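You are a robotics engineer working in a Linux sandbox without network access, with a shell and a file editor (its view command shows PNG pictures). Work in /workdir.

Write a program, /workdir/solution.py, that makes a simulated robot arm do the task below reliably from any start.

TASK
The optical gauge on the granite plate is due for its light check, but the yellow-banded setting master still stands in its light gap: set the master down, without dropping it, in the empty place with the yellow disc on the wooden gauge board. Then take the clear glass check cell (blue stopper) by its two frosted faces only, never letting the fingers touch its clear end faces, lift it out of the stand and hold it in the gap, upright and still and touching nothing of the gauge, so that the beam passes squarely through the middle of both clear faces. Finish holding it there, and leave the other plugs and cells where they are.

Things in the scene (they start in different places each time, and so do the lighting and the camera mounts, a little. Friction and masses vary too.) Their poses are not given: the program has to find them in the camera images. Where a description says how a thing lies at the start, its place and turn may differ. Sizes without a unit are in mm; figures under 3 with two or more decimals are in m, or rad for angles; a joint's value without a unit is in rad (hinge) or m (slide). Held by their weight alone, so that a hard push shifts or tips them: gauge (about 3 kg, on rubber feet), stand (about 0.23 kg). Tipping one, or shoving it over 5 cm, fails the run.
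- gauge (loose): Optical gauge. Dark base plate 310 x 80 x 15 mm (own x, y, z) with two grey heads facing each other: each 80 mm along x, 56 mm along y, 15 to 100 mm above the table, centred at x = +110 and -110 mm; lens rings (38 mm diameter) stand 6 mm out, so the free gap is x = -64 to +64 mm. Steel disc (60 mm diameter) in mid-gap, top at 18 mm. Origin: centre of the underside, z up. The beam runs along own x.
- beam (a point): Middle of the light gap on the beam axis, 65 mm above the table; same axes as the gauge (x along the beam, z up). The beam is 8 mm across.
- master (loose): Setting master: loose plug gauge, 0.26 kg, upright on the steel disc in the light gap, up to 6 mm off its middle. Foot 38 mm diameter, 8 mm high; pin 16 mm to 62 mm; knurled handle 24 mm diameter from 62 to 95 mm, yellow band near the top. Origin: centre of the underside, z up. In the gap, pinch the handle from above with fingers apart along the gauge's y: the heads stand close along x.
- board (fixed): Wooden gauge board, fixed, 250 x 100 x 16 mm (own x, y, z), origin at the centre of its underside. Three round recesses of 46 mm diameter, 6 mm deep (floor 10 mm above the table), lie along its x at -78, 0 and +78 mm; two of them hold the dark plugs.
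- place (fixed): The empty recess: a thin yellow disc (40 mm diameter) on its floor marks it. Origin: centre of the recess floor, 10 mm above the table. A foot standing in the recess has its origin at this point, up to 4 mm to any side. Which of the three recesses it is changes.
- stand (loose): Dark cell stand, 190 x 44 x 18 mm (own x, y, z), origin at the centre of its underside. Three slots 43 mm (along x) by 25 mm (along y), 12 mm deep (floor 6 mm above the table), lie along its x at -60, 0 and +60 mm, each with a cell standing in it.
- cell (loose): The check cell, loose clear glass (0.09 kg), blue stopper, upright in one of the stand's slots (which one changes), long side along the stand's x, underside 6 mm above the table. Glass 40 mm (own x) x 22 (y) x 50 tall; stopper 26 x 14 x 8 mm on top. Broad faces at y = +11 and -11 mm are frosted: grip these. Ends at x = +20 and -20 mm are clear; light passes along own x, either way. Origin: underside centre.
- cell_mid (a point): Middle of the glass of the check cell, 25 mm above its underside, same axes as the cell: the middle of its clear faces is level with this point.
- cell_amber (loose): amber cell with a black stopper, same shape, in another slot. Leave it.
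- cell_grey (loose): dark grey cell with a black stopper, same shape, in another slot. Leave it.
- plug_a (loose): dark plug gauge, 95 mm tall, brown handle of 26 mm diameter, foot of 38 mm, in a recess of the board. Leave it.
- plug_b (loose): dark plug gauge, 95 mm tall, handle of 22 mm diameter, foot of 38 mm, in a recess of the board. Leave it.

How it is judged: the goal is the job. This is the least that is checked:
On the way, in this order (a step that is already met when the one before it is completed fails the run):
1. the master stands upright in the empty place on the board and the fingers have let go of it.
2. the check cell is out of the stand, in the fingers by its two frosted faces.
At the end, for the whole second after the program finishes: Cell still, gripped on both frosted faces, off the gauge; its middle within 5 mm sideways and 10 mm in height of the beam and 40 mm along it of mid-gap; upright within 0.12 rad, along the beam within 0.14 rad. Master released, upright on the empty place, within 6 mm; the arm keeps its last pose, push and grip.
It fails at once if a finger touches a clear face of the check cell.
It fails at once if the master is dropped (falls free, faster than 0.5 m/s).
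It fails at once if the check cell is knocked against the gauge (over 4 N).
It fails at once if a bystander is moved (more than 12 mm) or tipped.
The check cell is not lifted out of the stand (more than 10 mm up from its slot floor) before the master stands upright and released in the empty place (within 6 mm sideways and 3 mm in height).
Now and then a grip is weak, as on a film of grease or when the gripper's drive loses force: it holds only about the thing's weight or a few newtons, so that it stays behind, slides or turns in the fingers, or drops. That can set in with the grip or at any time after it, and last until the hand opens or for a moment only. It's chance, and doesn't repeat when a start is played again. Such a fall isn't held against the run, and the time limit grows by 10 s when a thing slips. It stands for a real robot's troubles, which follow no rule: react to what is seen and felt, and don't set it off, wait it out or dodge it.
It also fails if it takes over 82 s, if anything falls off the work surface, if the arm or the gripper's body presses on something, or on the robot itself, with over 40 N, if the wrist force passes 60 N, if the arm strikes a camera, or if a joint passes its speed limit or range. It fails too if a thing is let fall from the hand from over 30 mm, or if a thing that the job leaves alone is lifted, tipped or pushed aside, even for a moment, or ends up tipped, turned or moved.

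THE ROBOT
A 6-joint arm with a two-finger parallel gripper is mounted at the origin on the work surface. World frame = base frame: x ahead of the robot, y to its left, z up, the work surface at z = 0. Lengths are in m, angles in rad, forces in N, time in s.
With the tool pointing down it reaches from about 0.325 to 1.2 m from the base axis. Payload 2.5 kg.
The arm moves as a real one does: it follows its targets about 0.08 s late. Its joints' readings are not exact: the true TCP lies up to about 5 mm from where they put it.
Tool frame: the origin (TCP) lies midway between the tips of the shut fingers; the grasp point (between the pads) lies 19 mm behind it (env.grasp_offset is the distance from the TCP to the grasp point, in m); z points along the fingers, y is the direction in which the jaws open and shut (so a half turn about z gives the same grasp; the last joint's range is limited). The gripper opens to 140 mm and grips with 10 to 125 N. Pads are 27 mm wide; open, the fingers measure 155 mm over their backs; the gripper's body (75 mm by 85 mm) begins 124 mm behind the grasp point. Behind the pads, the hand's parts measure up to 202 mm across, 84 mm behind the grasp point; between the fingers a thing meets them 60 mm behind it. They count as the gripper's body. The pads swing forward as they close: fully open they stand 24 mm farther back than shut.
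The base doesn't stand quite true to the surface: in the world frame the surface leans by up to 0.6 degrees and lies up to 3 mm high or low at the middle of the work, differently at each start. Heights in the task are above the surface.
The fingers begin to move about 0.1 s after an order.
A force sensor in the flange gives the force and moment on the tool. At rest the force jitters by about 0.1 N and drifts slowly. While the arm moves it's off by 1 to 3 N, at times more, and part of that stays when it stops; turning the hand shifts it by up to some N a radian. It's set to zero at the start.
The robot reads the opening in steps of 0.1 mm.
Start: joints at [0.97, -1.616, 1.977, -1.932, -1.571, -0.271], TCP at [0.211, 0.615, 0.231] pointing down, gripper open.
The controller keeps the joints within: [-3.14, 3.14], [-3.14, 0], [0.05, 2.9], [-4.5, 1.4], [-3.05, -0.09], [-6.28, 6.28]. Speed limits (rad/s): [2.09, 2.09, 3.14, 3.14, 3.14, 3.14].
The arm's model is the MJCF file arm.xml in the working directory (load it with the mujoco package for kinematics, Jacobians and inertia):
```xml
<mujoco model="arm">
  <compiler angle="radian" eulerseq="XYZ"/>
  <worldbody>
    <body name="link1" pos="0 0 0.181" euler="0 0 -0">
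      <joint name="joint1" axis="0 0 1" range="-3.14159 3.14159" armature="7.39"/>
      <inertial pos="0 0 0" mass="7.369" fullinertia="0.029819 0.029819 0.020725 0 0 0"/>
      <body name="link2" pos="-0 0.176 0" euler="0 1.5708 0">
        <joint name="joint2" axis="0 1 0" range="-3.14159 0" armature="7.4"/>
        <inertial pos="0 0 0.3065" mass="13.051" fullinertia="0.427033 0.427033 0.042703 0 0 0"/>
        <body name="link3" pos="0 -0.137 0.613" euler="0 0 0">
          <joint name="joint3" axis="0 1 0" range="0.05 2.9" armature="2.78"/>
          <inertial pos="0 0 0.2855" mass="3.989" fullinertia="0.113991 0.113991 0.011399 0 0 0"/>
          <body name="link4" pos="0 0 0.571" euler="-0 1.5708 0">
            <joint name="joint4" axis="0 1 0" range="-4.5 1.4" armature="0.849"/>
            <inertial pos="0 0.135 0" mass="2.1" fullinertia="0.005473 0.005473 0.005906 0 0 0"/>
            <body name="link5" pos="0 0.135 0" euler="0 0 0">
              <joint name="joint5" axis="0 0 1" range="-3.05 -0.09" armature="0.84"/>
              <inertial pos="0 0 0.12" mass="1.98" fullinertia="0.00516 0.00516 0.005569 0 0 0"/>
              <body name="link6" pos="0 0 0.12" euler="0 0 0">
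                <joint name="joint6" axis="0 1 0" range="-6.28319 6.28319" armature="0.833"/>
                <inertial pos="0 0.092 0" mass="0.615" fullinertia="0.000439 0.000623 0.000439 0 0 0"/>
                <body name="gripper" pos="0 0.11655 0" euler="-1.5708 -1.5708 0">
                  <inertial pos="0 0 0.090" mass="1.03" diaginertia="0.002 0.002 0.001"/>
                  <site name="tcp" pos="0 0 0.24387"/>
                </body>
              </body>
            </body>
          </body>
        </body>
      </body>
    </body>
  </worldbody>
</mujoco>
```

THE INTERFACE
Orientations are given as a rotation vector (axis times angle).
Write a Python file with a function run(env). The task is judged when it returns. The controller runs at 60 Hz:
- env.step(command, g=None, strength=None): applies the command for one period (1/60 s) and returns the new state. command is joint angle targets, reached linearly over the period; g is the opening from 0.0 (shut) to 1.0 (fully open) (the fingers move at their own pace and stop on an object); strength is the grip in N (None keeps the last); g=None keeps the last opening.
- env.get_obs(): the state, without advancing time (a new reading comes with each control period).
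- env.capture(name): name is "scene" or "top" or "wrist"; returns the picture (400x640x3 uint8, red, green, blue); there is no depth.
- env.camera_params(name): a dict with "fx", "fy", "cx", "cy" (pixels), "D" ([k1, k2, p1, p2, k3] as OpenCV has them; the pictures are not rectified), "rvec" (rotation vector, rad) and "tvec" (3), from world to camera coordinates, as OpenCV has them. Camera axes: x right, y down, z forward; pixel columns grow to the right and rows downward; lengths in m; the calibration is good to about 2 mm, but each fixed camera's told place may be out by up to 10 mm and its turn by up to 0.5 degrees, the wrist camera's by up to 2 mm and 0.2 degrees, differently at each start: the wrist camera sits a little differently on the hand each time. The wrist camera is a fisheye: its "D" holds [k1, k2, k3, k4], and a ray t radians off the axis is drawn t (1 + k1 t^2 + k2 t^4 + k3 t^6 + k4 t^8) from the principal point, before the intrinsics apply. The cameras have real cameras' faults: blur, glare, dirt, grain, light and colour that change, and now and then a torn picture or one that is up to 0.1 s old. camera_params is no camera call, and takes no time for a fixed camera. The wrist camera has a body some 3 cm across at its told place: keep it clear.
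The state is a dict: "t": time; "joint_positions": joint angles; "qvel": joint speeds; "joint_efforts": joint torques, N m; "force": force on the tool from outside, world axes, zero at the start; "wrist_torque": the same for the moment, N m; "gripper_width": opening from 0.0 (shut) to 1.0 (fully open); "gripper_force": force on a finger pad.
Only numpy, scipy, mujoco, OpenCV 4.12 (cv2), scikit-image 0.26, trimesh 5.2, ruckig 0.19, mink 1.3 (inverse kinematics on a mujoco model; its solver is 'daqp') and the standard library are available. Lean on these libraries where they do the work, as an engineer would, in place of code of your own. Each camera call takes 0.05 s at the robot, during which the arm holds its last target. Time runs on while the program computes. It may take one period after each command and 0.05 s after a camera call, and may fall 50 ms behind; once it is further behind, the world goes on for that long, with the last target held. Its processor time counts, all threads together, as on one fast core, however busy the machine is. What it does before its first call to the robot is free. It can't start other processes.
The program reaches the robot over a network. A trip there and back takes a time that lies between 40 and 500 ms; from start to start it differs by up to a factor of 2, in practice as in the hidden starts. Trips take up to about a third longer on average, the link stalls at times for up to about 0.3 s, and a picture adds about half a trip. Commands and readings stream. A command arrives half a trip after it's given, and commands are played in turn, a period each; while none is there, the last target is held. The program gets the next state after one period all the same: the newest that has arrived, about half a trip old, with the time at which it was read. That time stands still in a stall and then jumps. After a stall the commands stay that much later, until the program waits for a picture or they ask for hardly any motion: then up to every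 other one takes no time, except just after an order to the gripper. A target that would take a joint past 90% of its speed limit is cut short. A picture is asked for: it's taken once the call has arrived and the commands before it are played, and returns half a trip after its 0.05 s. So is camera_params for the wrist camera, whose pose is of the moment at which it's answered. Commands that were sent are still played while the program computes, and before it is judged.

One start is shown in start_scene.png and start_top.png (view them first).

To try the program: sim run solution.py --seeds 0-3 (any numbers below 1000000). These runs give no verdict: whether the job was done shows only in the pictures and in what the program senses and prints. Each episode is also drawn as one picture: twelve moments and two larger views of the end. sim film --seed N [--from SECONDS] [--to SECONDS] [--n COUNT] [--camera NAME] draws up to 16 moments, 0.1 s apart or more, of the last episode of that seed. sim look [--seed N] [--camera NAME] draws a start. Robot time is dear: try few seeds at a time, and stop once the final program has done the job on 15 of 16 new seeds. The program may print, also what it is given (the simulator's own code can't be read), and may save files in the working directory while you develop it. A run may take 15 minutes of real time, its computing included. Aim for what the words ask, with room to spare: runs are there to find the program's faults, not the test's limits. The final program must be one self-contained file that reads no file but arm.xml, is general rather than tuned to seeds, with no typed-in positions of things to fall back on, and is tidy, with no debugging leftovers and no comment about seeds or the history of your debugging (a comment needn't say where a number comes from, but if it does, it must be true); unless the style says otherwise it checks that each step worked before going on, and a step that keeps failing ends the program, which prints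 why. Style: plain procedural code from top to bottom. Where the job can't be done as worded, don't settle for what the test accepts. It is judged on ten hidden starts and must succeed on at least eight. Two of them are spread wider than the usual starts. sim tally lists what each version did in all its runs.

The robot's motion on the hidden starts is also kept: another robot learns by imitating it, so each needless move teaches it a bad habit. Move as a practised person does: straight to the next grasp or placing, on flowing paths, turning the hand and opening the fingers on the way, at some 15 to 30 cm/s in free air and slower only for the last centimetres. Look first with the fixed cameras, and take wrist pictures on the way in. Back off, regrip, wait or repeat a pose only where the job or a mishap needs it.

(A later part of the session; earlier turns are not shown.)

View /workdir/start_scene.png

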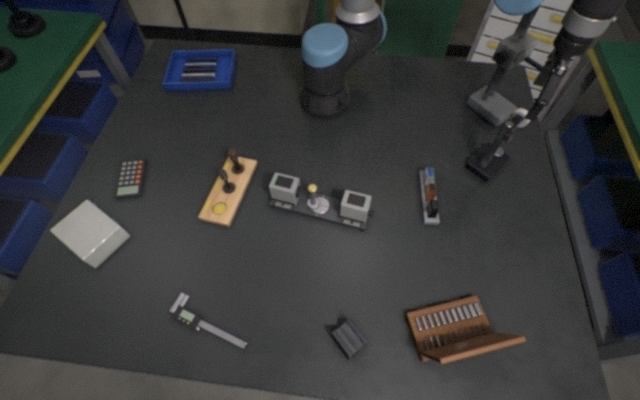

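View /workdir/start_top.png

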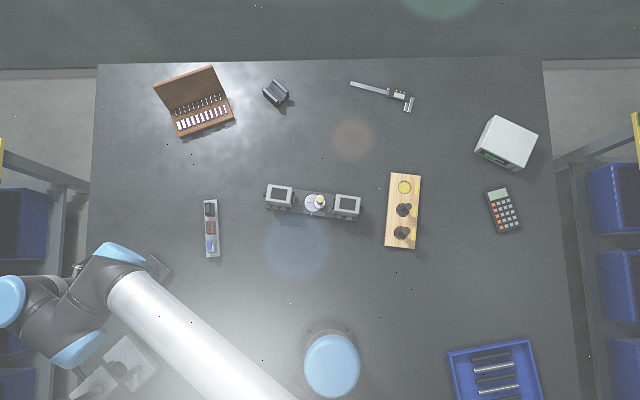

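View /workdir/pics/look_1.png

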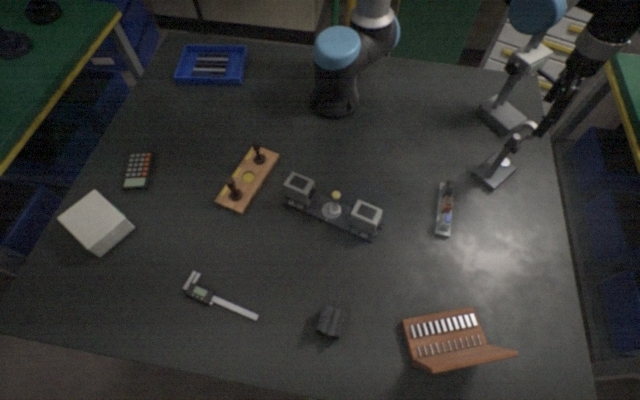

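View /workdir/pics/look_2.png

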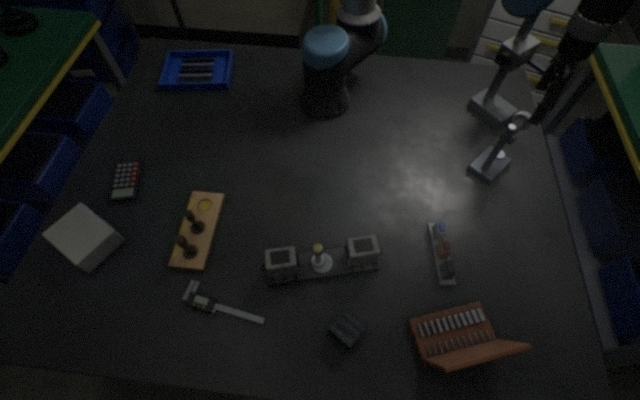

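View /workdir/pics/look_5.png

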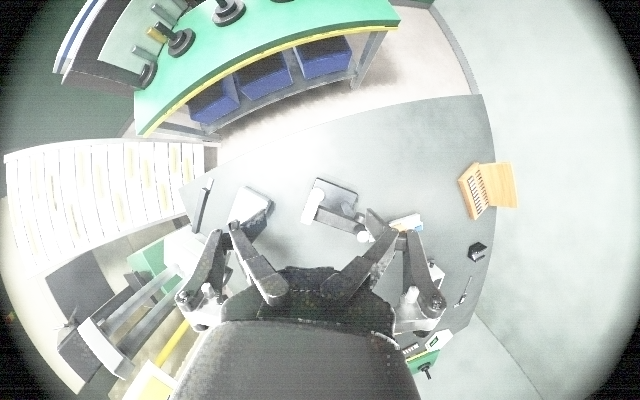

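```bash
cd /workdir; mkdir -p dev data; cat > dev/probe.py <<'E'
import numpy as np, cv2, pickle, time, os
def run(env):
    o=env.get_obs(); print(o, env.grasp_offset, [a for a in dir(env) if not a.startswith('_')])
    d={'obs':o}
    for n in ['scene','top','wrist']:
        d[n]=[]
        for i in range(3):
            d[n].append(env.capture(n)); print(n, env.get_obs()['t'])
        d[n+'_p']=env.camera_params(n); print(d[n+'_p'], env.get_obs()['t'])
    q=o['joint_positions']
    print([round(env.step(q)['t'],3) for i in range(20)])
    pickle.dump(d,open('data/probe_%d.pkl'%int(time.time()*1000%1e9),'wb'))
E
sim run dev/probe.py --seeds 0-1; ls data
```

```text
seed 0: ran (3.83 s)
  peaks (forces smoothed over 0.04 s; joint_speed as a share of its limit): {'wrist_N': 0.03, 'joint_speed': 0.0}
  printed:
    {'t': 0.0, 'joint_positions': array([ 0.96999465, -1.61630286,  1.97741001, -1.93189813, -1.57079953,
           -0.27101381]), 'qvel': array([ 0.00066765, -0.00028958, -0.00142027, -0.00044061, -0.00055145,
           -0.00011409]), 'joint_efforts': array([ 2.98180987e-02, -4.04270842e+01, -4.46661074e+01, -4.29547469e+00,
           -8.13959684e-03,  9.92611968e-03]), 'force': array([0., 0., 0.]), 'wrist_torque': array([-8.70385650e-05, -1.22466042e-03,  7.40809822e-04]), 'gripper_force': 0.0, 'gripper_width': 1.0003285714285715} 0.0188 ['IKError', 'camera_params', 'capture', 'get_obs', 'grasp_offset', 'step']
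    scene 0.1583
    scene 0.4
    scene 0.6167
    {'fx': 358.1666666666667, 'fy': 358.00000000000006, 'cx': 320.3333333333333, 'cy': 199.83333333333334, 'D': array([-0.028 ,  0.0185,  0.    ,  0.    ,  0.    ]), 'rvec': array([ 1.75892268,  2.09998862, -0.55225708]), 'tvec': array([ 0.04555189, -0.36834382,  1.38389588])} 0.6167
    top 0.825
    top 1.0583
    top 1.2667
    {'fx': 429.12, 'fy': 429.12, 'cx': 319.39, 'cy': 197.935, 'D': array([0., 0., 0., 0., 0.]), 'rvec': array([ 2.11724657, -2.13972835,  0.18189885]), 'tvec': array([0.02246284, 0.48993473, 1.3608675 ])} 1.2667
    wrist 1.4667
    wrist 1.725
    wrist 1.9417
    {'fx': 152.5, 'fy': 152.2, 'cx': 320.5, 'cy': 197.15, 'D': array([ 0.1013, -0.0175,  0.    ,  0.    ]), 'rvec': array([-2.8901916 ,  0.48248697,  0.05224829]), 'tvec': array([-0.00668153,  0.6080467 ,  0.59739219])} 2.0583
    [2.075, 2.092, 2.108, 2.125, 2.15, 2.167, 2.175, 2.175, 2.192, 2.208, 2.25, 2.267, 2.283, 2.3, 2.308, 2.325, 2.35, 2.367, 2.383, 2.4]
seed 1: ran (3.58 s)
  peaks (forces smoothed over 0.04 s; joint_speed as a share of its limit): {'wrist_N': 0.02, 'joint_speed': 0.0}
  printed:
    {'t': 0.0, 'joint_positions': array([ 0.9700011 , -1.61629685,  1.97740103, -1.93190431, -1.57079762,
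           -0.27099672]), 'qvel': array([-0.00017421,  0.00021375, -0.00095589, -0.00035548,  0.00121396,
            0.00082754]), 'joint_efforts': array([-4.23369945e-01, -3.96843454e+01, -4.48205708e+01, -4.31431440e+00,
            1.14398312e-02,  2.30838374e-02]), 'force': array([0., 0., 0.]), 'wrist_torque': array([0.01419451, 0.00946246, 0.00534865]), 'gripper_force': 0.0, 'gripper_width': 1.0003285714285715} 0.0188 ['IKError', 'camera_params', 'capture', 'get_obs', 'grasp_offset', 'step']
    scene 0.1417
    scene 0.3583
    scene 0.5667
    {'fx': 358.1666666666667, 'fy': 358.00000000000006, 'cx': 320.3333333333333, 'cy': 199.83333333333334, 'D': array([-0.028 ,  0.0185,  0.    ,  0.    ,  0.    ]), 'rvec': array([ 1.8032696 ,  2.03475415, -0.56099171]), 'tvec': array([ 0.01264966, -0.37890932,  1.35377431])} 0.5667
    top 0.75
    top 0.95
    top 1.1667
    {'fx': 429.12, 'fy': 429.12, 'cx': 319.39, 'cy': 197.935, 'D': array([0., 0., 0., 0., 0.]), 'rvec': array([ 2.10651761, -2.14993617,  0.17938111]), 'tvec': array([0.04881459, 0.48043417, 1.37994824])} 1.1667
    wrist 1.35
    wrist 1.5667
    wrist 1.75
    {'fx': 152.5, 'fy': 152.2, 'cx': 320.5, 'cy': 197.15, 'D': array([ 0.1013, -0.0175,  0.    ,  0.    ]), 'rvec': array([-2.89019164,  0.48248676,  0.05224831]), 'tvec': array([-0.00668085,  0.60804648,  0.59739332])} 1.85
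    [1.858, 1.875, 1.9, 1.917, 1.933, 1.942, 1.958, 1.975, 1.992, 2.008, 2.033, 2.042, 2.058, 2.075, 2.1, 2.108, 2.125, 2.15, 2.167, 2.183]
seed 0 drawn, picture: /workdir/pics/film_2_0.png
seed 1 drawn, picture: /workdir/pics/film_2_1.png
2 run
probe_221604265.pkl
probe_221604539.pkl
```

```bash
cd /workdir; cat > dev/k.py <<'E'
import numpy as np, mujoco, cv2, pickle, glob
from scipy.spatial.transform import Rotation as Ro
m=mujoco.MjModel.from_xml_path('/workdir/arm.xml'); d=mujoco.MjData(m)
def fk(q):
    d.qpos[:]=q; mujoco.mj_kinematics(m,d); return d.site_xpos[0].copy(), d.site_xmat[0].reshape(3,3).copy()
E
cat > dev/a.py <<'E'
from k import *
np.set_printoptions(precision=4,suppress=True)
for i,f in enumerate(sorted(glob.glob('data/probe*'))):
    D=pickle.load(open(f,'rb'))
    p,R=fk(D['obs']['joint_positions']); print(p,R)
    for n in ['scene','top','wrist']:
        c=D[n+'_p']; Rc=Ro.from_rotvec(c['rvec']).as_matrix(); C=-Rc.T@c['tvec']; print(n,C,Rc[2])
    print('in tool',R.T@(C-p), R.T@Rc.T)
    im=np.vstack([np.hstack([D[n][k] for k in (0,1)]) for n in ['scene','top','wrist']])
    cv2.imwrite('pics/p%d.png'%i,im[...,::-1])
E
python dev/a.py
```

View /workdir/pics/p0.png

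View /workdir/pics/film_2_0.png

```text
[0.2105 0.615  0.2312] [[ 0.3238  0.9461  0.    ]
 [ 0.9461 -0.3238 -0.    ]
 [-0.      0.     -1.    ]]
scene [1.0213 0.1007 0.9608] [-0.5158 -0.0543 -0.855 ]
top [0.2359 0.034  1.4425] [ 0.1726  0.0035 -0.985 ]
wrist [0.2407 0.6797 0.4547] [-0.0692 -0.2007 -0.9772]
in tool [ 0.071   0.0076 -0.2235] [[-0.0011 -0.9772 -0.2123]
 [ 1.     -0.001  -0.0005]
 [ 0.0003 -0.2123  0.9772]]
[0.2105 0.615  0.2312] [[ 0.3238  0.9461 -0.    ]
 [ 0.9461 -0.3238 -0.    ]
 [-0.      0.     -1.    ]]
scene [1.009  0.1148 1.0108] [-0.4971 -0.074  -0.8646]
top [0.2466 0.0132 1.4253] [ 0.1735  0.0029 -0.9848]
wrist [0.2407 0.6797 0.4547] [-0.0692 -0.2007 -0.9772]
in tool [ 0.071   0.0076 -0.2235] [[-0.0011 -0.9772 -0.2123]
 [ 1.     -0.001  -0.0005]
 [ 0.0003 -0.2123  0.9772]]
```

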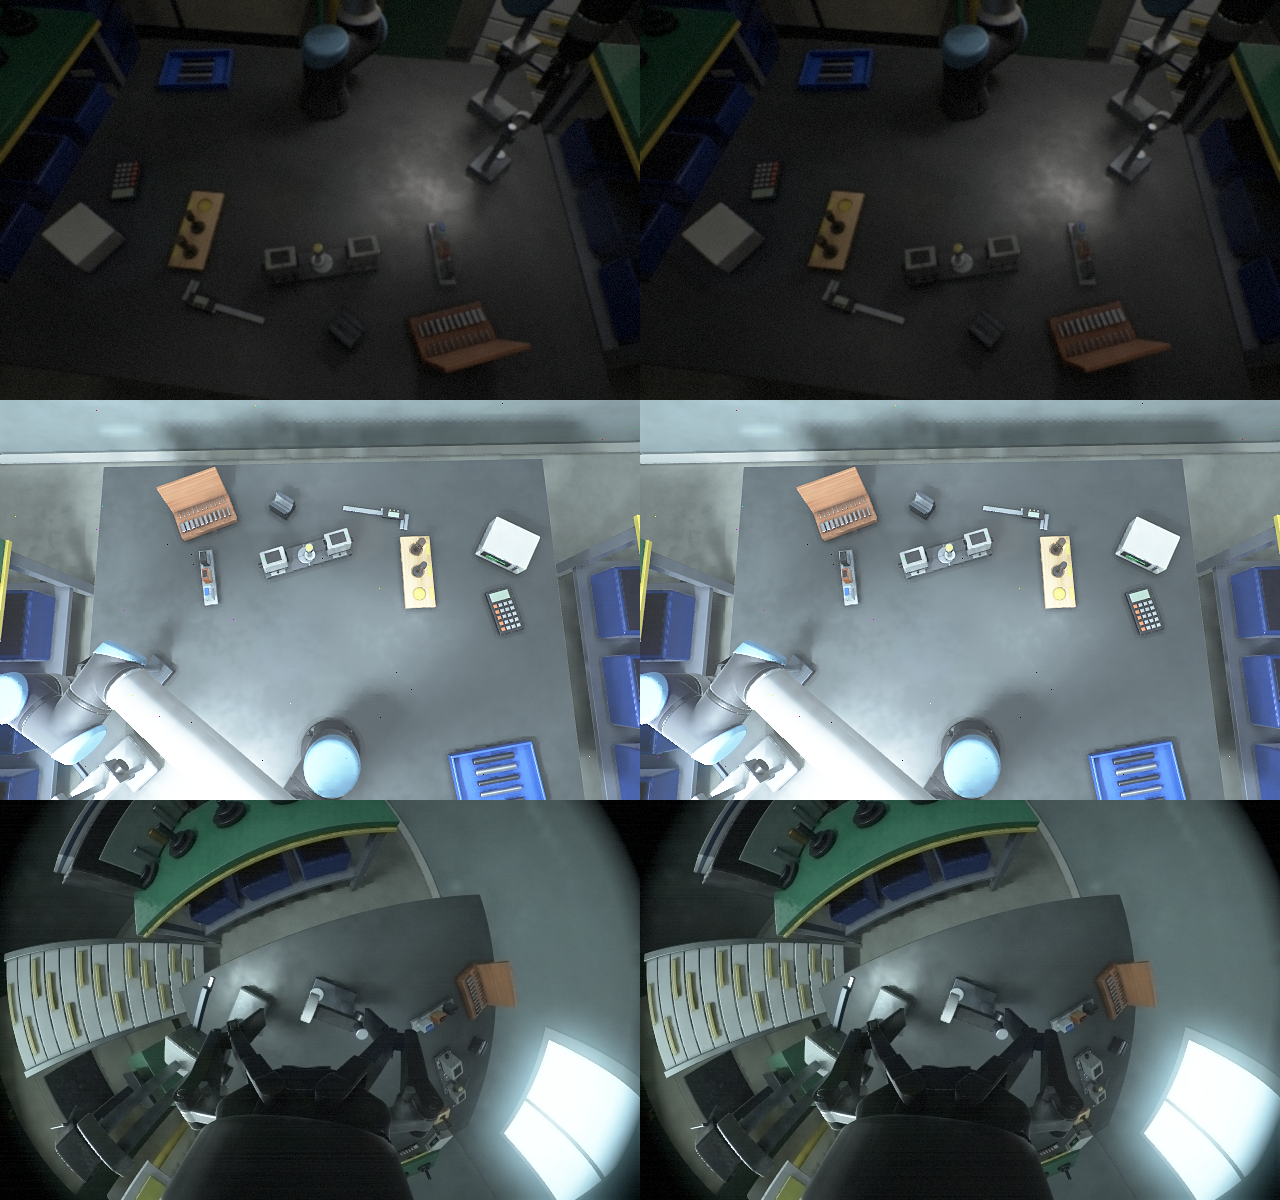

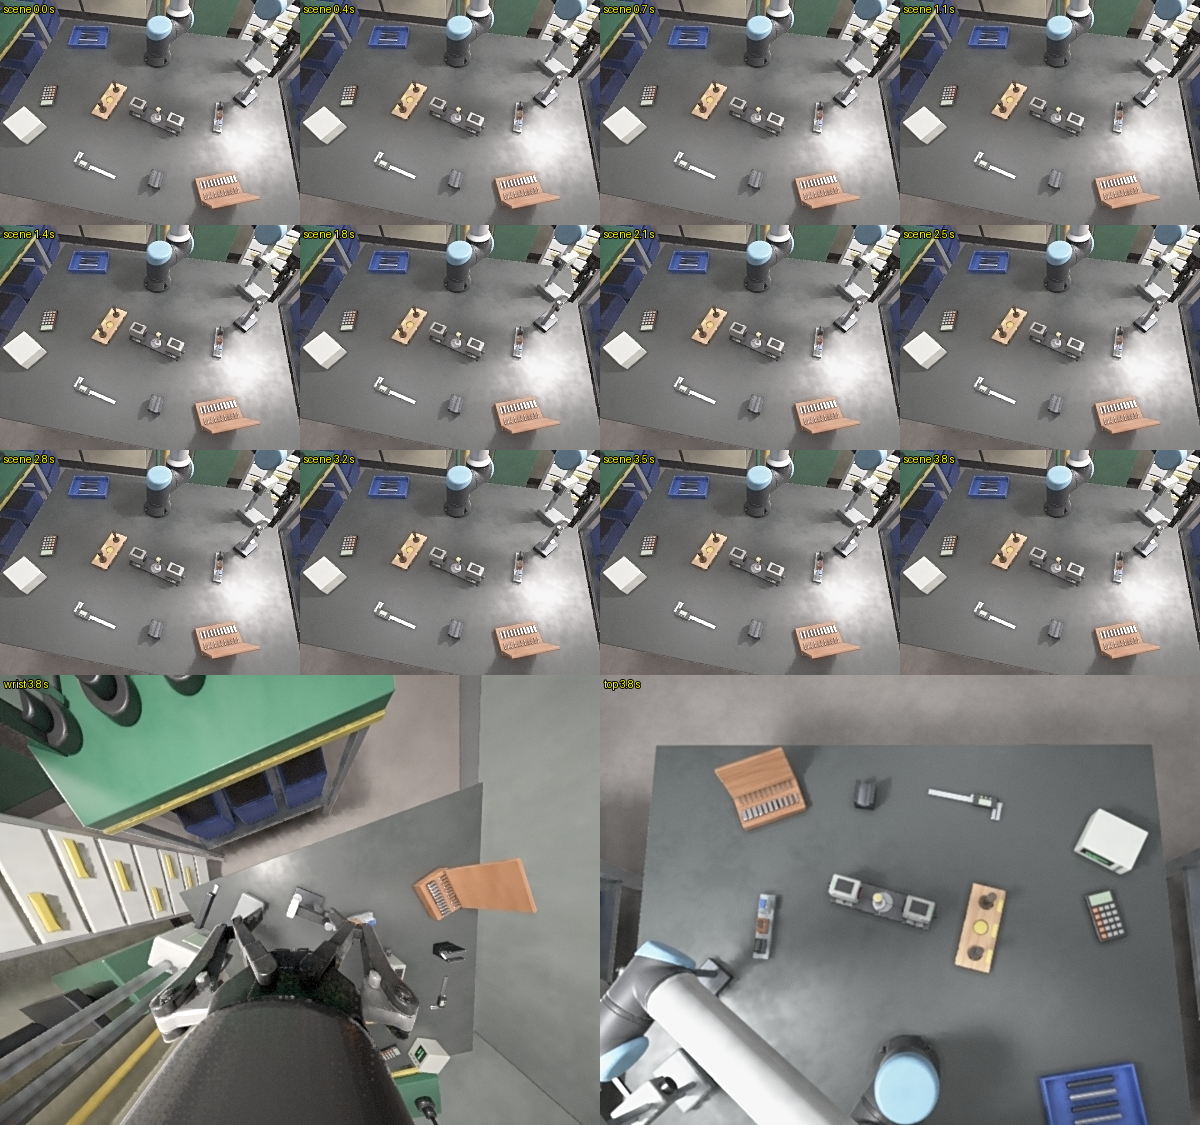

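```bash
cd /workdir; cat > dev/probe2.py <<'E'
import numpy as np, cv2, pickle, time, os
def run(env):
    d={}
    for n in ['scene','top']:
        d[n]=env.capture(n); d[n+'_p']=env.camera_params(n)
    tag='%08d'%(abs(d['top_p']['tvec'][0])*1e9%1e8)
    print(tag, env.get_obs()['t'])
    pickle.dump(d,open('data/fix_%s.pkl'%tag,'wb'))
E
sim run dev/probe2.py --seeds 0-23 > data/fix.log; grep -A3 'ran' data/fix.log | grep -v -e peaks -e printed | paste - - | head -30
python - <<'E'
import re,os
t=open('/workdir/data/fix.log').read()
for s,tag in re.findall(r'seed (\d+): ran.*?printed:\s+(\d{8})',t,re.S): os.rename(f'/workdir/data/fix_{tag}.pkl',f'/workdir/data/fixed_{int(s):03d}.pkl')
import pickle,glob,cv2,numpy as np
fs=sorted(glob.glob('/workdir/data/fixed_*'))
for n,sl in (('top',np.s_[60:300,130:510]),('scene',np.s_[110:350,130:510])):
    ims=[pickle.load(open(f,'rb'))[n][sl] for f in fs]
    cv2.imwrite(f'/workdir/pics/all_{n}.png',np.vstack([np.hstack(ims[i:i+4]) for i in range(0,24,4)])[...,::-1])
E
```

View /workdir/pics/all_top.png

View /workdir/pics/all_scene.png

```text
seed 0: ran (1.75 s)	    22462836 0.4
seed 1: ran (1.7 s)	    48814594 0.3583
seed 2: ran (1.75 s)	    12531139 0.4
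seed 3: ran (1.77 s)	    28958328 0.4083
seed 4: ran (1.73 s)	    33895729 0.3833
seed 5: ran (1.9 s)	    29055665 0.5333
seed 6: ran (1.75 s)	    06448582 0.4
seed 7: ran (1.88 s)	    26968166 0.5083
seed 8: ran (1.88 s)	    03488888 0.5167
seed 9: ran (1.7 s)	    40406145 0.35
seed 10: ran (1.82 s)	    05498193 0.4417
seed 11: ran (1.83 s)	    42619348 0.4667
seed 12: ran (1.83 s)	    23298149 0.4583
seed 13: ran (1.85 s)	    39885613 0.4667
seed 14: ran (1.78 s)	    13914194 0.425
seed 15: ran (1.67 s)	    38322824 0.3333
seed 16: ran (1.9 s)	    42181543 0.5167
seed 17: ran (1.66 s)	    43873153 0.3083
seed 18: ran (1.9 s)	    33671412 0.525
seed 19: ran (1.93 s)	    22329279 0.5583
seed 20: ran (1.82 s)	    01900183 0.4583
seed 21: ran (1.69 s)	    27985998 0.3417
seed 22: ran (1.75 s)	    42669985 0.4
seed 23: ran (1.79 s)	    13190844 0.425
```

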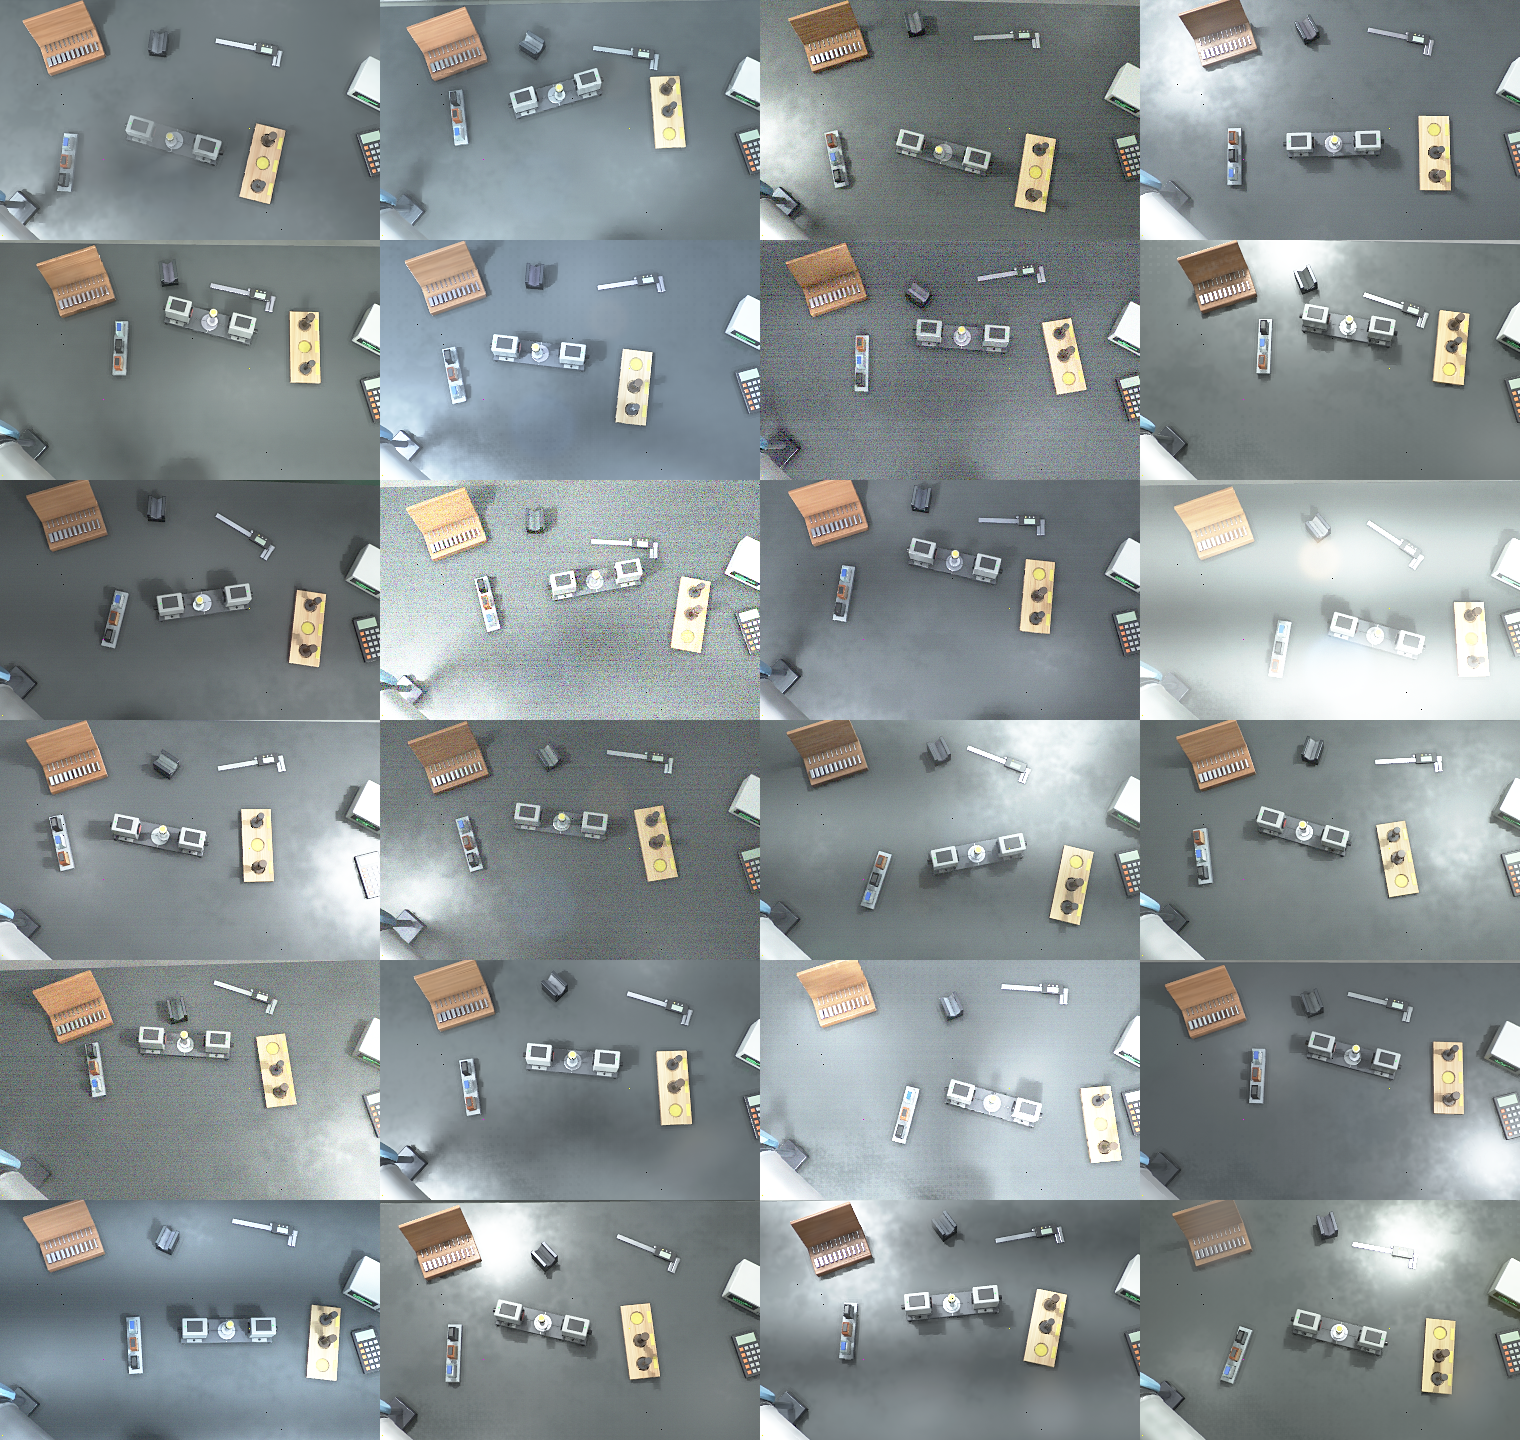

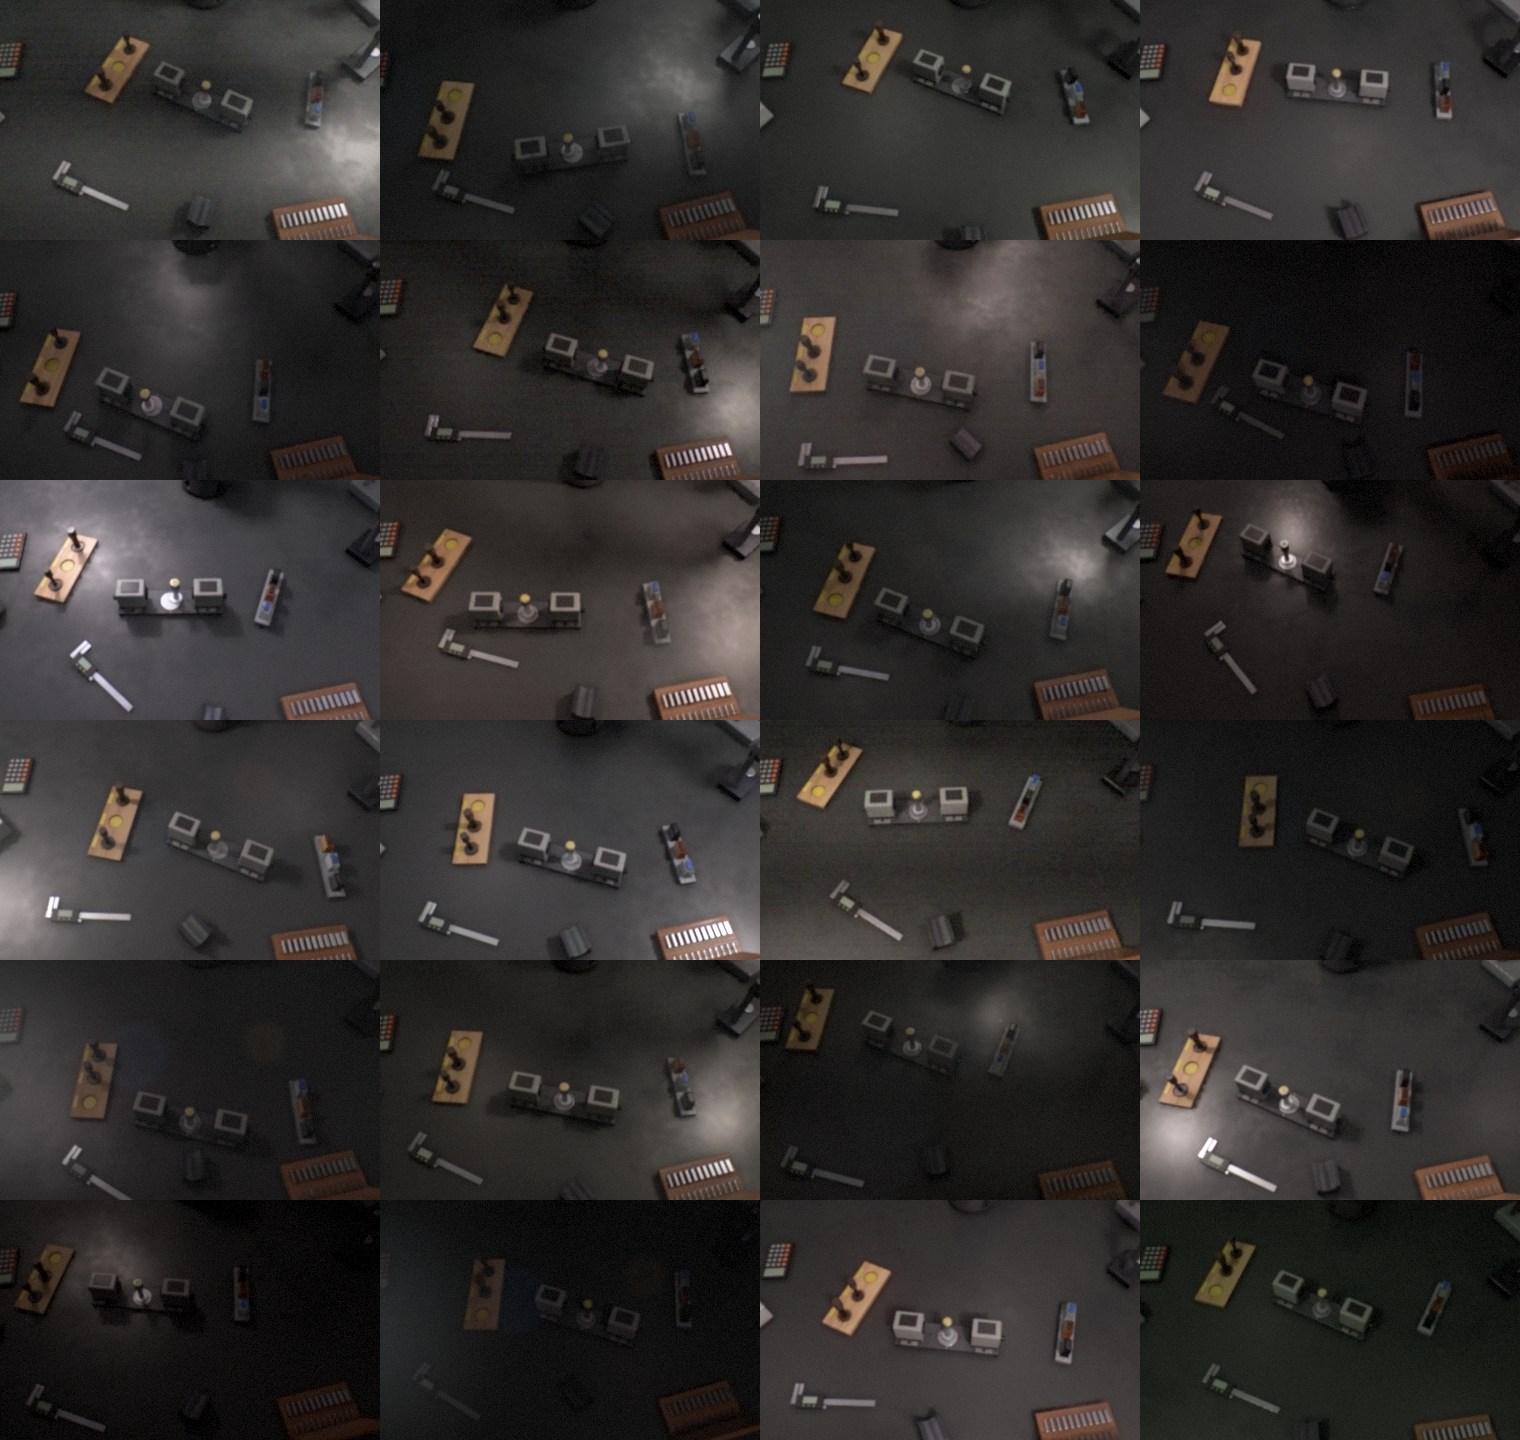

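```bash
cd /workdir; cat > dev/ortho.py <<'E'
from k import *
def ortho(im,c,z,res=0.001,x=(0.4,0.9),y=(-0.45,0.5)):
    X,Y=np.meshgrid(np.arange(x[1],x[0],-res),np.arange(y[1],y[0],-res),indexing='ij')
    P=np.stack([X,Y,X*0+z],-1).reshape(-1,3)
    K=np.array([[c['fx'],0,c['cx']],[0,c['fy'],c['cy']],[0,0,1]])
    uv=cv2.projectPoints(P,c['rvec'],c['tvec'],K,c['D'])[0].reshape(*X.shape,2).astype(np.float32)
    return cv2.remap(im,uv,None,cv2.INTER_CUBIC)
rows=[]
for s in (8,3,18):
    D=pickle.load(open('data/fixed_%03d.pkl'%s,'rb'))
    a=ortho(D['top'],D['top_p'],0.02); b=ortho(D['scene'],D['scene_p'],0.02); b=np.clip(b*(200/np.percentile(b,99)),0,255).astype(np.uint8)
    rows.append(np.hstack([a,b]))
cv2.imwrite('pics/o.png',np.vstack(rows)[...,::-1])
E
python dev/ortho.py
```

View /workdir/pics/o.png

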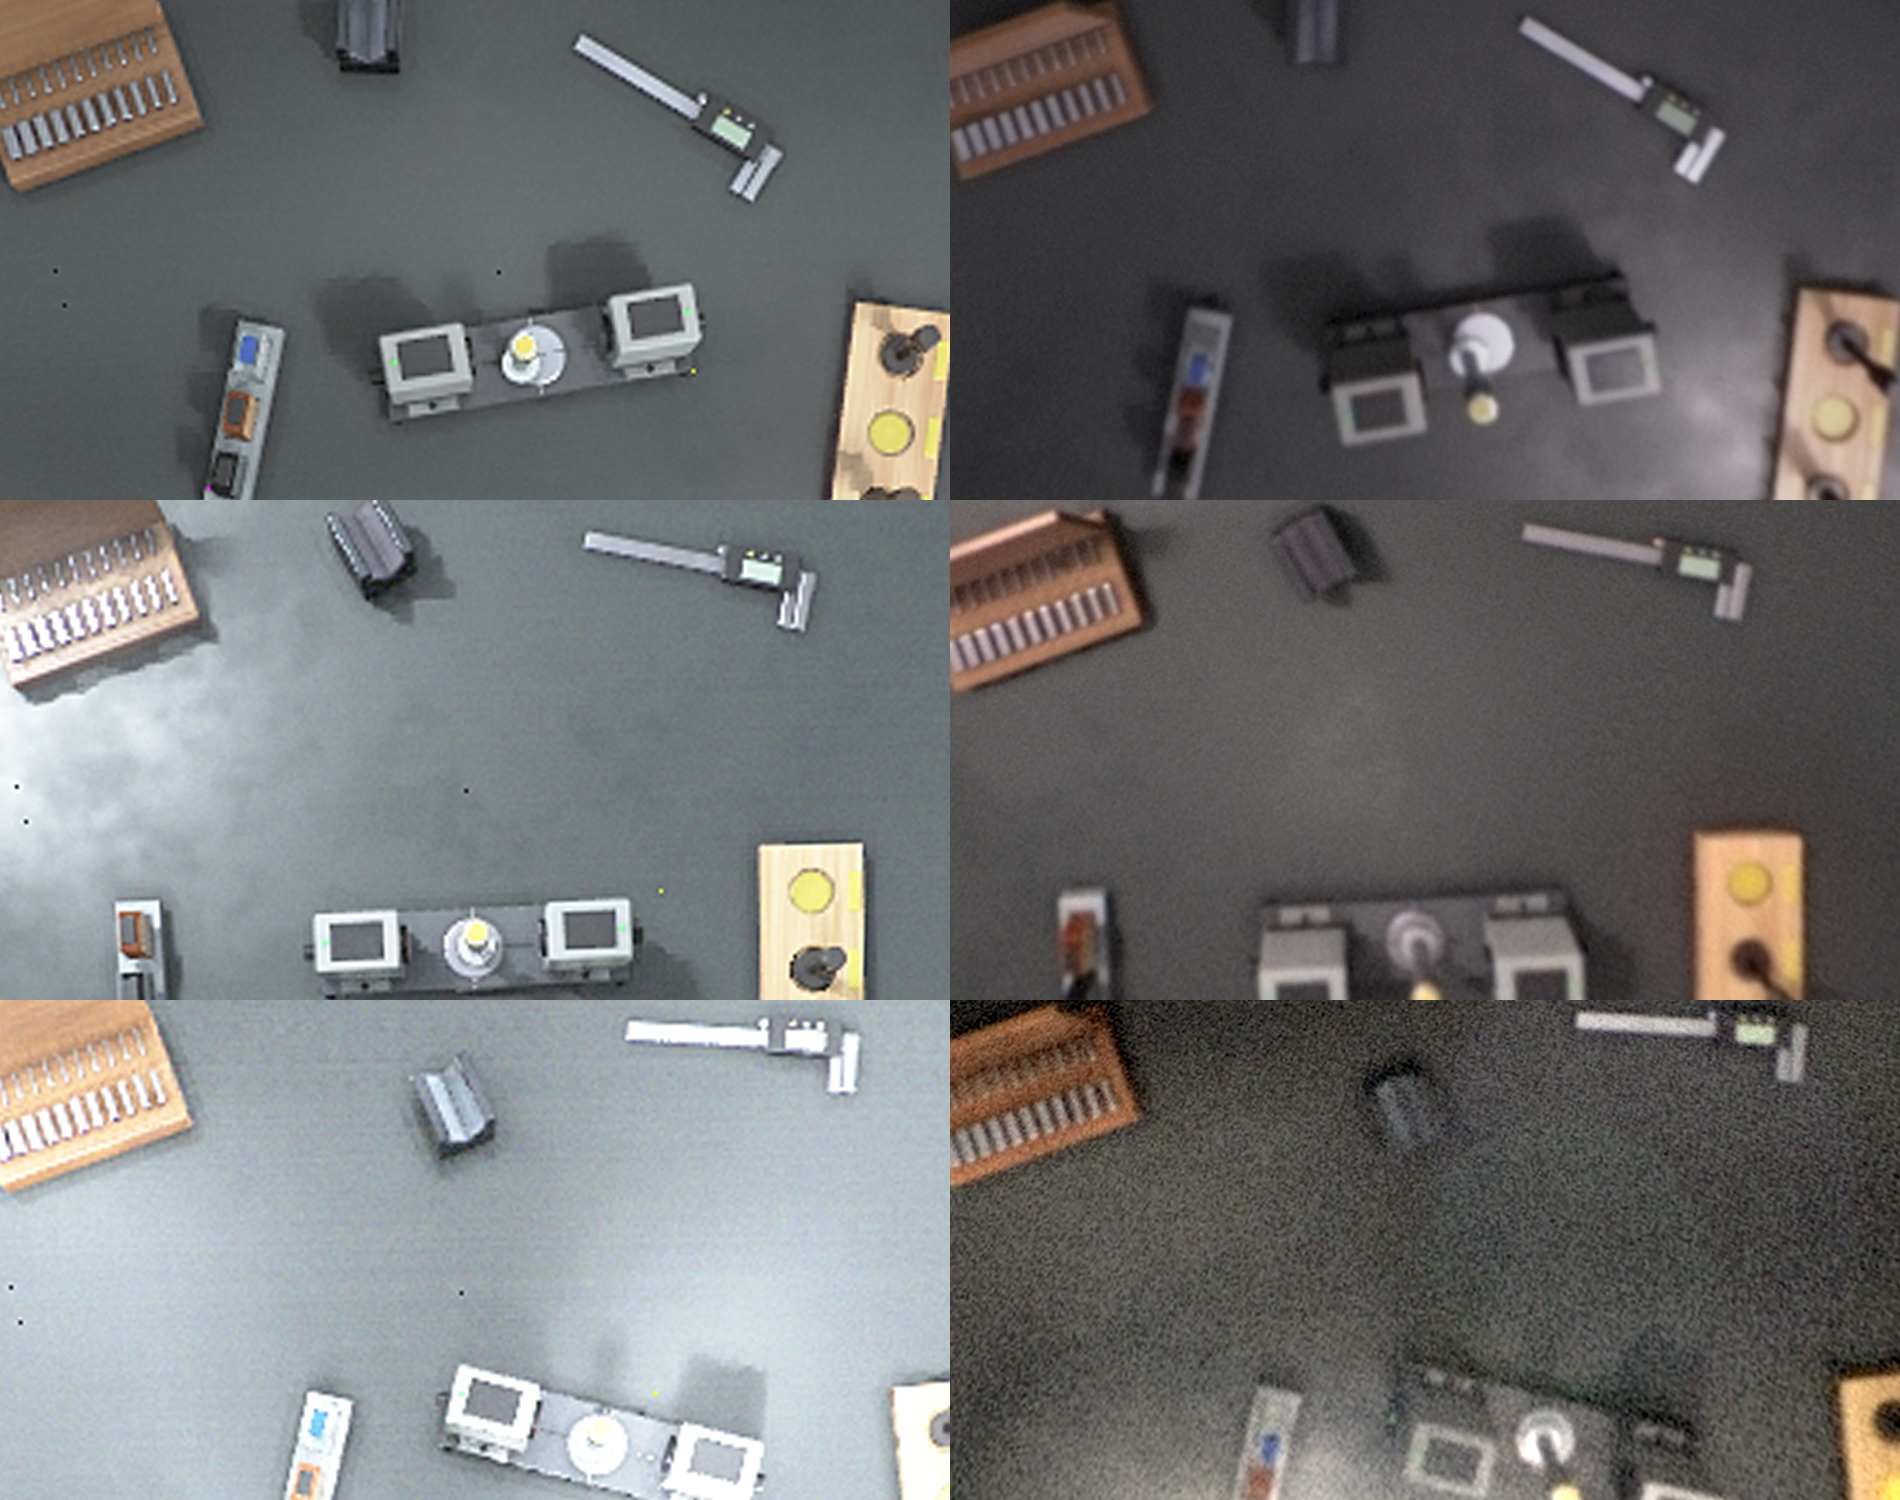

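```bash
cd /workdir; cat > dev/coarse.py <<'E'
import numpy as np, cv2, pickle, glob, time, sys
from scipy.spatial.transform import Rotation
from scipy import ndimage
cv2.setNumThreads(1)
CELL=0.004
XS=np.arange(0.15,1.0,CELL); YS=np.arange(-0.65,0.65,CELL)
YAWS=np.radians(np.arange(0,180,4))
def project(cam,P):
    c=(P-cam['pos'])@cam['rot']
    x,y=c[...,0]/c[...,2],c[...,1]/c[...,2]
    k1,k2,_,_,k3=cam['D']; r2=x*x+y*y; s=1+r2*(k1+r2*(k2+r2*k3))
    return np.stack([cam['fx']*x*s+cam['cx'],cam['fy']*y*s+cam['cy']],-1)
def mkview(im,p):
    R=Rotation.from_rotvec(p['rvec']).as_matrix()
    return dict(p,rot=R.T,pos=-R.T@p['tvec'],image=im)
def plan(view,z):
    X,Y=np.meshgrid(XS,YS,indexing='ij')
    uv=project(view,np.stack([X,Y,X*0+z],-1)).astype(np.float32)
    im=cv2.GaussianBlur(view['image'].astype(np.float32),(0,0),0.7)
    return cv2.remap(im,uv,None,cv2.INTER_LINEAR,borderMode=cv2.BORDER_REPLICATE)
def contrast(a,wide,floor):
    a=a-cv2.GaussianBlur(a,(0,0),wide)
    e=cv2.GaussianBlur(a*a,(0,0),wide)
    return a/np.sqrt(e+floor*np.median(e)+1e-6)
def rect(u,v,cx,lx,ly):
    return np.clip((lx/2-abs(u-cx))/CELL+.5,0,1)*np.clip((ly/2-abs(v))/CELL+.5,0,1)
def bal(a,b): return a/a.sum()-b/b.sum()
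def grid(yaw,n):
    a,b=np.meshgrid(*[np.arange(-n,n+1)*CELL]*2,indexing='ij')
    return a*np.cos(yaw)+b*np.sin(yaw), b*np.cos(yaw)-a*np.sin(yaw)
def corr(a,k): return cv2.filter2D(a,-1,k.astype(np.float32),borderType=cv2.BORDER_CONSTANT)
def shift(a,d):
    return cv2.warpAffine(a,np.float32([[1,0,-d[1]/CELL],[0,1,-d[0]/CELL]]),a.shape[::-1])
def along(yaw,d): return d*np.array([np.cos(yaw),np.sin(yaw)])
def gauge_scores(view):
    L=contrast(plan(view,0.1).mean(2),6,4)
    out=[]
    for yaw in YAWS:
        u,v=grid(yaw,15)
        o,i=rect(u,v,0,.078,.054),rect(u,v,0,.052,.034)
        h=corr(L,bal(o-i,i)+bal(o-i,rect(u,v,0,.098,.074)-o))/2
        out.append(np.minimum(shift(h,along(yaw,.11)),shift(h,along(yaw,-.11))))
    return np.array(out)
def board_scores(view):
    p=plan(view,0.016); W=contrast(p[...,0]-p[...,2],20,4)+contrast(p.mean(2),20,4)
    out=[]
    for yaw in YAWS:
        u,v=grid(yaw,38)
        o=rect(u,v,0,.25,.1)
        out.append(corr(W,bal(o-rect(u,v,0,.22,.06),rect(u,v,0,.28,.13)-o))/2)
    return np.array(out)
def stand_scores(view):
    L=contrast(plan(view,0.018).mean(2),8,4)
    p=plan(view,0.055); C=contrast(p[...,2]-p[...,0],10,8)
    C=cv2.GaussianBlur(C,(0,0),1.5)
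    out=[];
    for yaw in YAWS:
        u,v=grid(yaw,29)
        o=rect(u,v,0,.19,.044)
        s=corr(L,bal(o-rect(u,v,0,.17,.026),rect(u,v,0,.21,.064)-o))
        c=np.array([shift(C,along(yaw,d)) for d in (-.06,0,.06)])
        out.append(s+0.5*np.minimum(c.max(0),-c.min(0)))
    return np.array(out)
def best(scores):
    tot=sum(ndimage.maximum_filter(s,(3,9,9),mode='wrap') for s in scores)+0.1*sum(scores)
    k,i,j=np.unravel_index(tot.argmax(),tot.shape)
    res=[]
    for s in scores:
        ks=np.arange(k-1,k+2)%len(YAWS); w=s[ks,max(i-4,0):i+5,max(j-4,0):j+5]
        a,b,c=np.unravel_index(w.argmax(),w.shape)
        res.append([XS[max(i-4,0)+b],YS[max(j-4,0)+c],YAWS[k]+(a-1)*YAWS[1],w.max()])
    t2=tot.copy(); t2[:,max(i-20,0):i+20,max(j-20,0):j+20]=0
    return np.array(res),tot.max(),t2.max()
if __name__=='__main__':
  np.set_printoptions(precision=3,suppress=True,linewidth=200)
  for f in sorted(glob.glob('data/fixed_*')):
    D=pickle.load(open(f,'rb')); V=[mkview(D[n],D[n+'_p']) for n in ('top','scene')]
    t=time.time(); s=f[-7:-4]
    for fn in (gauge_scores,board_scores,stand_scores):
        r,a,b=best([fn(v) for v in V]); s+=' | %.3f %.3f %3.0f d%2.0f s%.2f %.2f r%.2f'%(*r[:,:2].mean(0),np.degrees(r[:,2].mean()),1e3*np.linalg.norm(r[0,:2]-r[1,:2]),*r[:,3],b/a)
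    print(s,'%.2f'%(time.time()-t))
E
python dev/coarse.py
```

```text
000 | 0.478 0.070  72 d16 s1.44 1.42 r0.27 | 0.402 -0.224 164 d16 s1.86 1.27 r0.58 | 0.408 0.424 176 d20 s1.78 1.53 r0.86 1.76
001 | 0.646 0.076 104 d20 s1.53 1.36 r0.40 | 0.582 -0.302   0 d23 s1.66 1.54 r0.58 | 0.574 0.408   8 d34 s1.99 1.38 r0.73 1.69
002 | 0.446 0.046  76 d11 s1.70 1.61 r0.30 | 0.388 -0.264 170 d13 s1.77 1.38 r0.59 | 0.422 0.400  14 d 9 s1.45 1.84 r0.74 1.77
003 | 0.456 0.030  92 d 9 s1.58 1.60 r0.39 | 0.434 -0.308   0 d14 s1.74 1.47 r0.59 | 0.410 0.362   2 d11 s1.94 2.16 r0.52 1.68
004 | 0.690 -0.026  76 d 0 s1.55 1.67 r0.31 | 0.606 -0.356   0 d 9 s1.82 1.57 r0.60 | 0.594 0.280   0 d16 s2.42 2.41 r0.53 1.67
005 | 0.570 0.116  84 d 4 s1.30 1.66 r0.48 | 0.452 -0.196 172 d 6 s1.70 1.33 r0.60 | 0.448 0.396   8 d13 s1.55 1.37 r0.71 1.74
006 | 0.642 -0.024  88 d 9 s1.45 1.34 r0.46 | 0.582 -0.370  12 d11 s1.48 1.54 r0.56 | 0.548 0.314   0 d14 s2.11 2.19 r0.73 1.75
007 | 0.666 -0.012  80 d 9 s1.62 1.69 r0.37 | 0.606 -0.362 172 d11 s1.63 1.52 r0.56 | 0.592 0.272   0 d13 s1.98 2.16 r0.72 1.64
008 | 0.550 -0.034 100 d 8 s1.68 1.51 r0.34 | 0.476 -0.390 172 d12 s1.79 1.33 r0.62 | 0.486 0.258 168 d24 s2.16 2.37 r0.72 1.73
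009 | 0.626 -0.060 100 d16 s1.41 1.71 r0.32 | 0.504 -0.382 168 d14 s1.17 1.38 r0.54 | 0.558 0.308  16 d16 s1.65 1.91 r0.69 1.79
010 | 0.664 0.008  76 d 6 s1.47 1.33 r0.37 | 0.556 -0.278 176 d 9 s1.78 1.46 r0.58 | 0.546 0.382 172 d18 s1.98 1.40 r0.82 1.75
011 | 0.426 -0.114  74 d11 s1.27 0.92 r0.46 | 0.414 -0.438   0 d11 s0.98 1.59 r0.62 | 0.394 0.204 172 d 4 s2.04 2.16 r0.68 1.66
012 | 0.568 0.122  80 d 9 s1.55 1.60 r0.43 | 0.540 -0.208   0 d 6 s1.61 1.54 r0.63 | 0.542 0.448  16 d20 s1.88 2.06 r0.69 1.72
013 | 0.612 0.060  80 d13 s1.52 1.49 r0.40 | 0.536 -0.260   8 d13 s1.77 1.51 r0.56 | 0.542 0.374  16 d11 s1.89 1.76 r0.67 1.77
014 | 0.488 -0.064 104 d 6 s1.55 1.38 r0.35 | 0.394 -0.382 168 d 8 s1.71 1.53 r0.58 | 0.396 0.266 164 d12 s2.25 2.55 r0.50 1.74
015 | 0.566 0.132  76 d 4 s1.57 1.34 r0.42 | 0.482 -0.182   8 d 0 s1.51 1.64 r0.59 | 0.482 0.472   8 d 9 s2.02 1.93 r0.75 1.73
016 | 0.692 0.052  84 d23 s1.52 1.79 r0.41 | 0.594 -0.256   4 d22 s1.57 1.41 r0.59 | 0.614 0.360   8 d20 s1.90 2.00 r0.83 1.73
017 | 0.606 0.040  86 d16 s1.54 1.31 r0.47 | 0.526 -0.300   4 d27 s1.70 1.43 r0.56 | 0.508 0.382  12 d29 s1.95 1.41 r0.72 1.70
018 | 0.458 -0.098  76 d 8 s1.37 1.42 r0.41 | 0.398 -0.456   8 d 9 s1.23 1.46 r0.58 | 0.416 0.190 168 d12 s2.40 1.80 r0.70 1.77
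019 | 0.642 -0.058  76 d18 s1.60 1.69 r0.27 | 0.572 -0.382   0 d14 s1.71 1.36 r0.61 | 0.578 0.266   0 d11 s2.15 2.26 r0.71 1.70
020 | 0.502 -0.120  92 d 4 s1.48 1.08 r0.46 | 0.466 -0.454 172 d 8 s1.44 1.34 r0.56 | 0.456 0.190   4 d22 s2.38 2.20 r0.70 1.82
021 | 0.560 0.102  76 d14 s1.66 1.52 r0.42 | 0.494 -0.224   4 d14 s1.65 1.52 r0.59 | 0.466 0.398 180 d11 s1.90 1.95 r0.77 1.82
022 | 0.600 0.034  96 d 9 s1.59 1.56 r0.34 | 0.516 -0.276 168 d13 s1.60 1.44 r0.57 | 0.514 0.380 176 d16 s1.46 2.18 r0.77 1.75
023 | 0.490 -0.004  76 d14 s1.70 1.59 r0.35 | 0.416 -0.344 176 d13 s1.75 1.53 r0.58 | 0.414 0.336 164 d12 s2.04 2.56 r0.63 1.71
```

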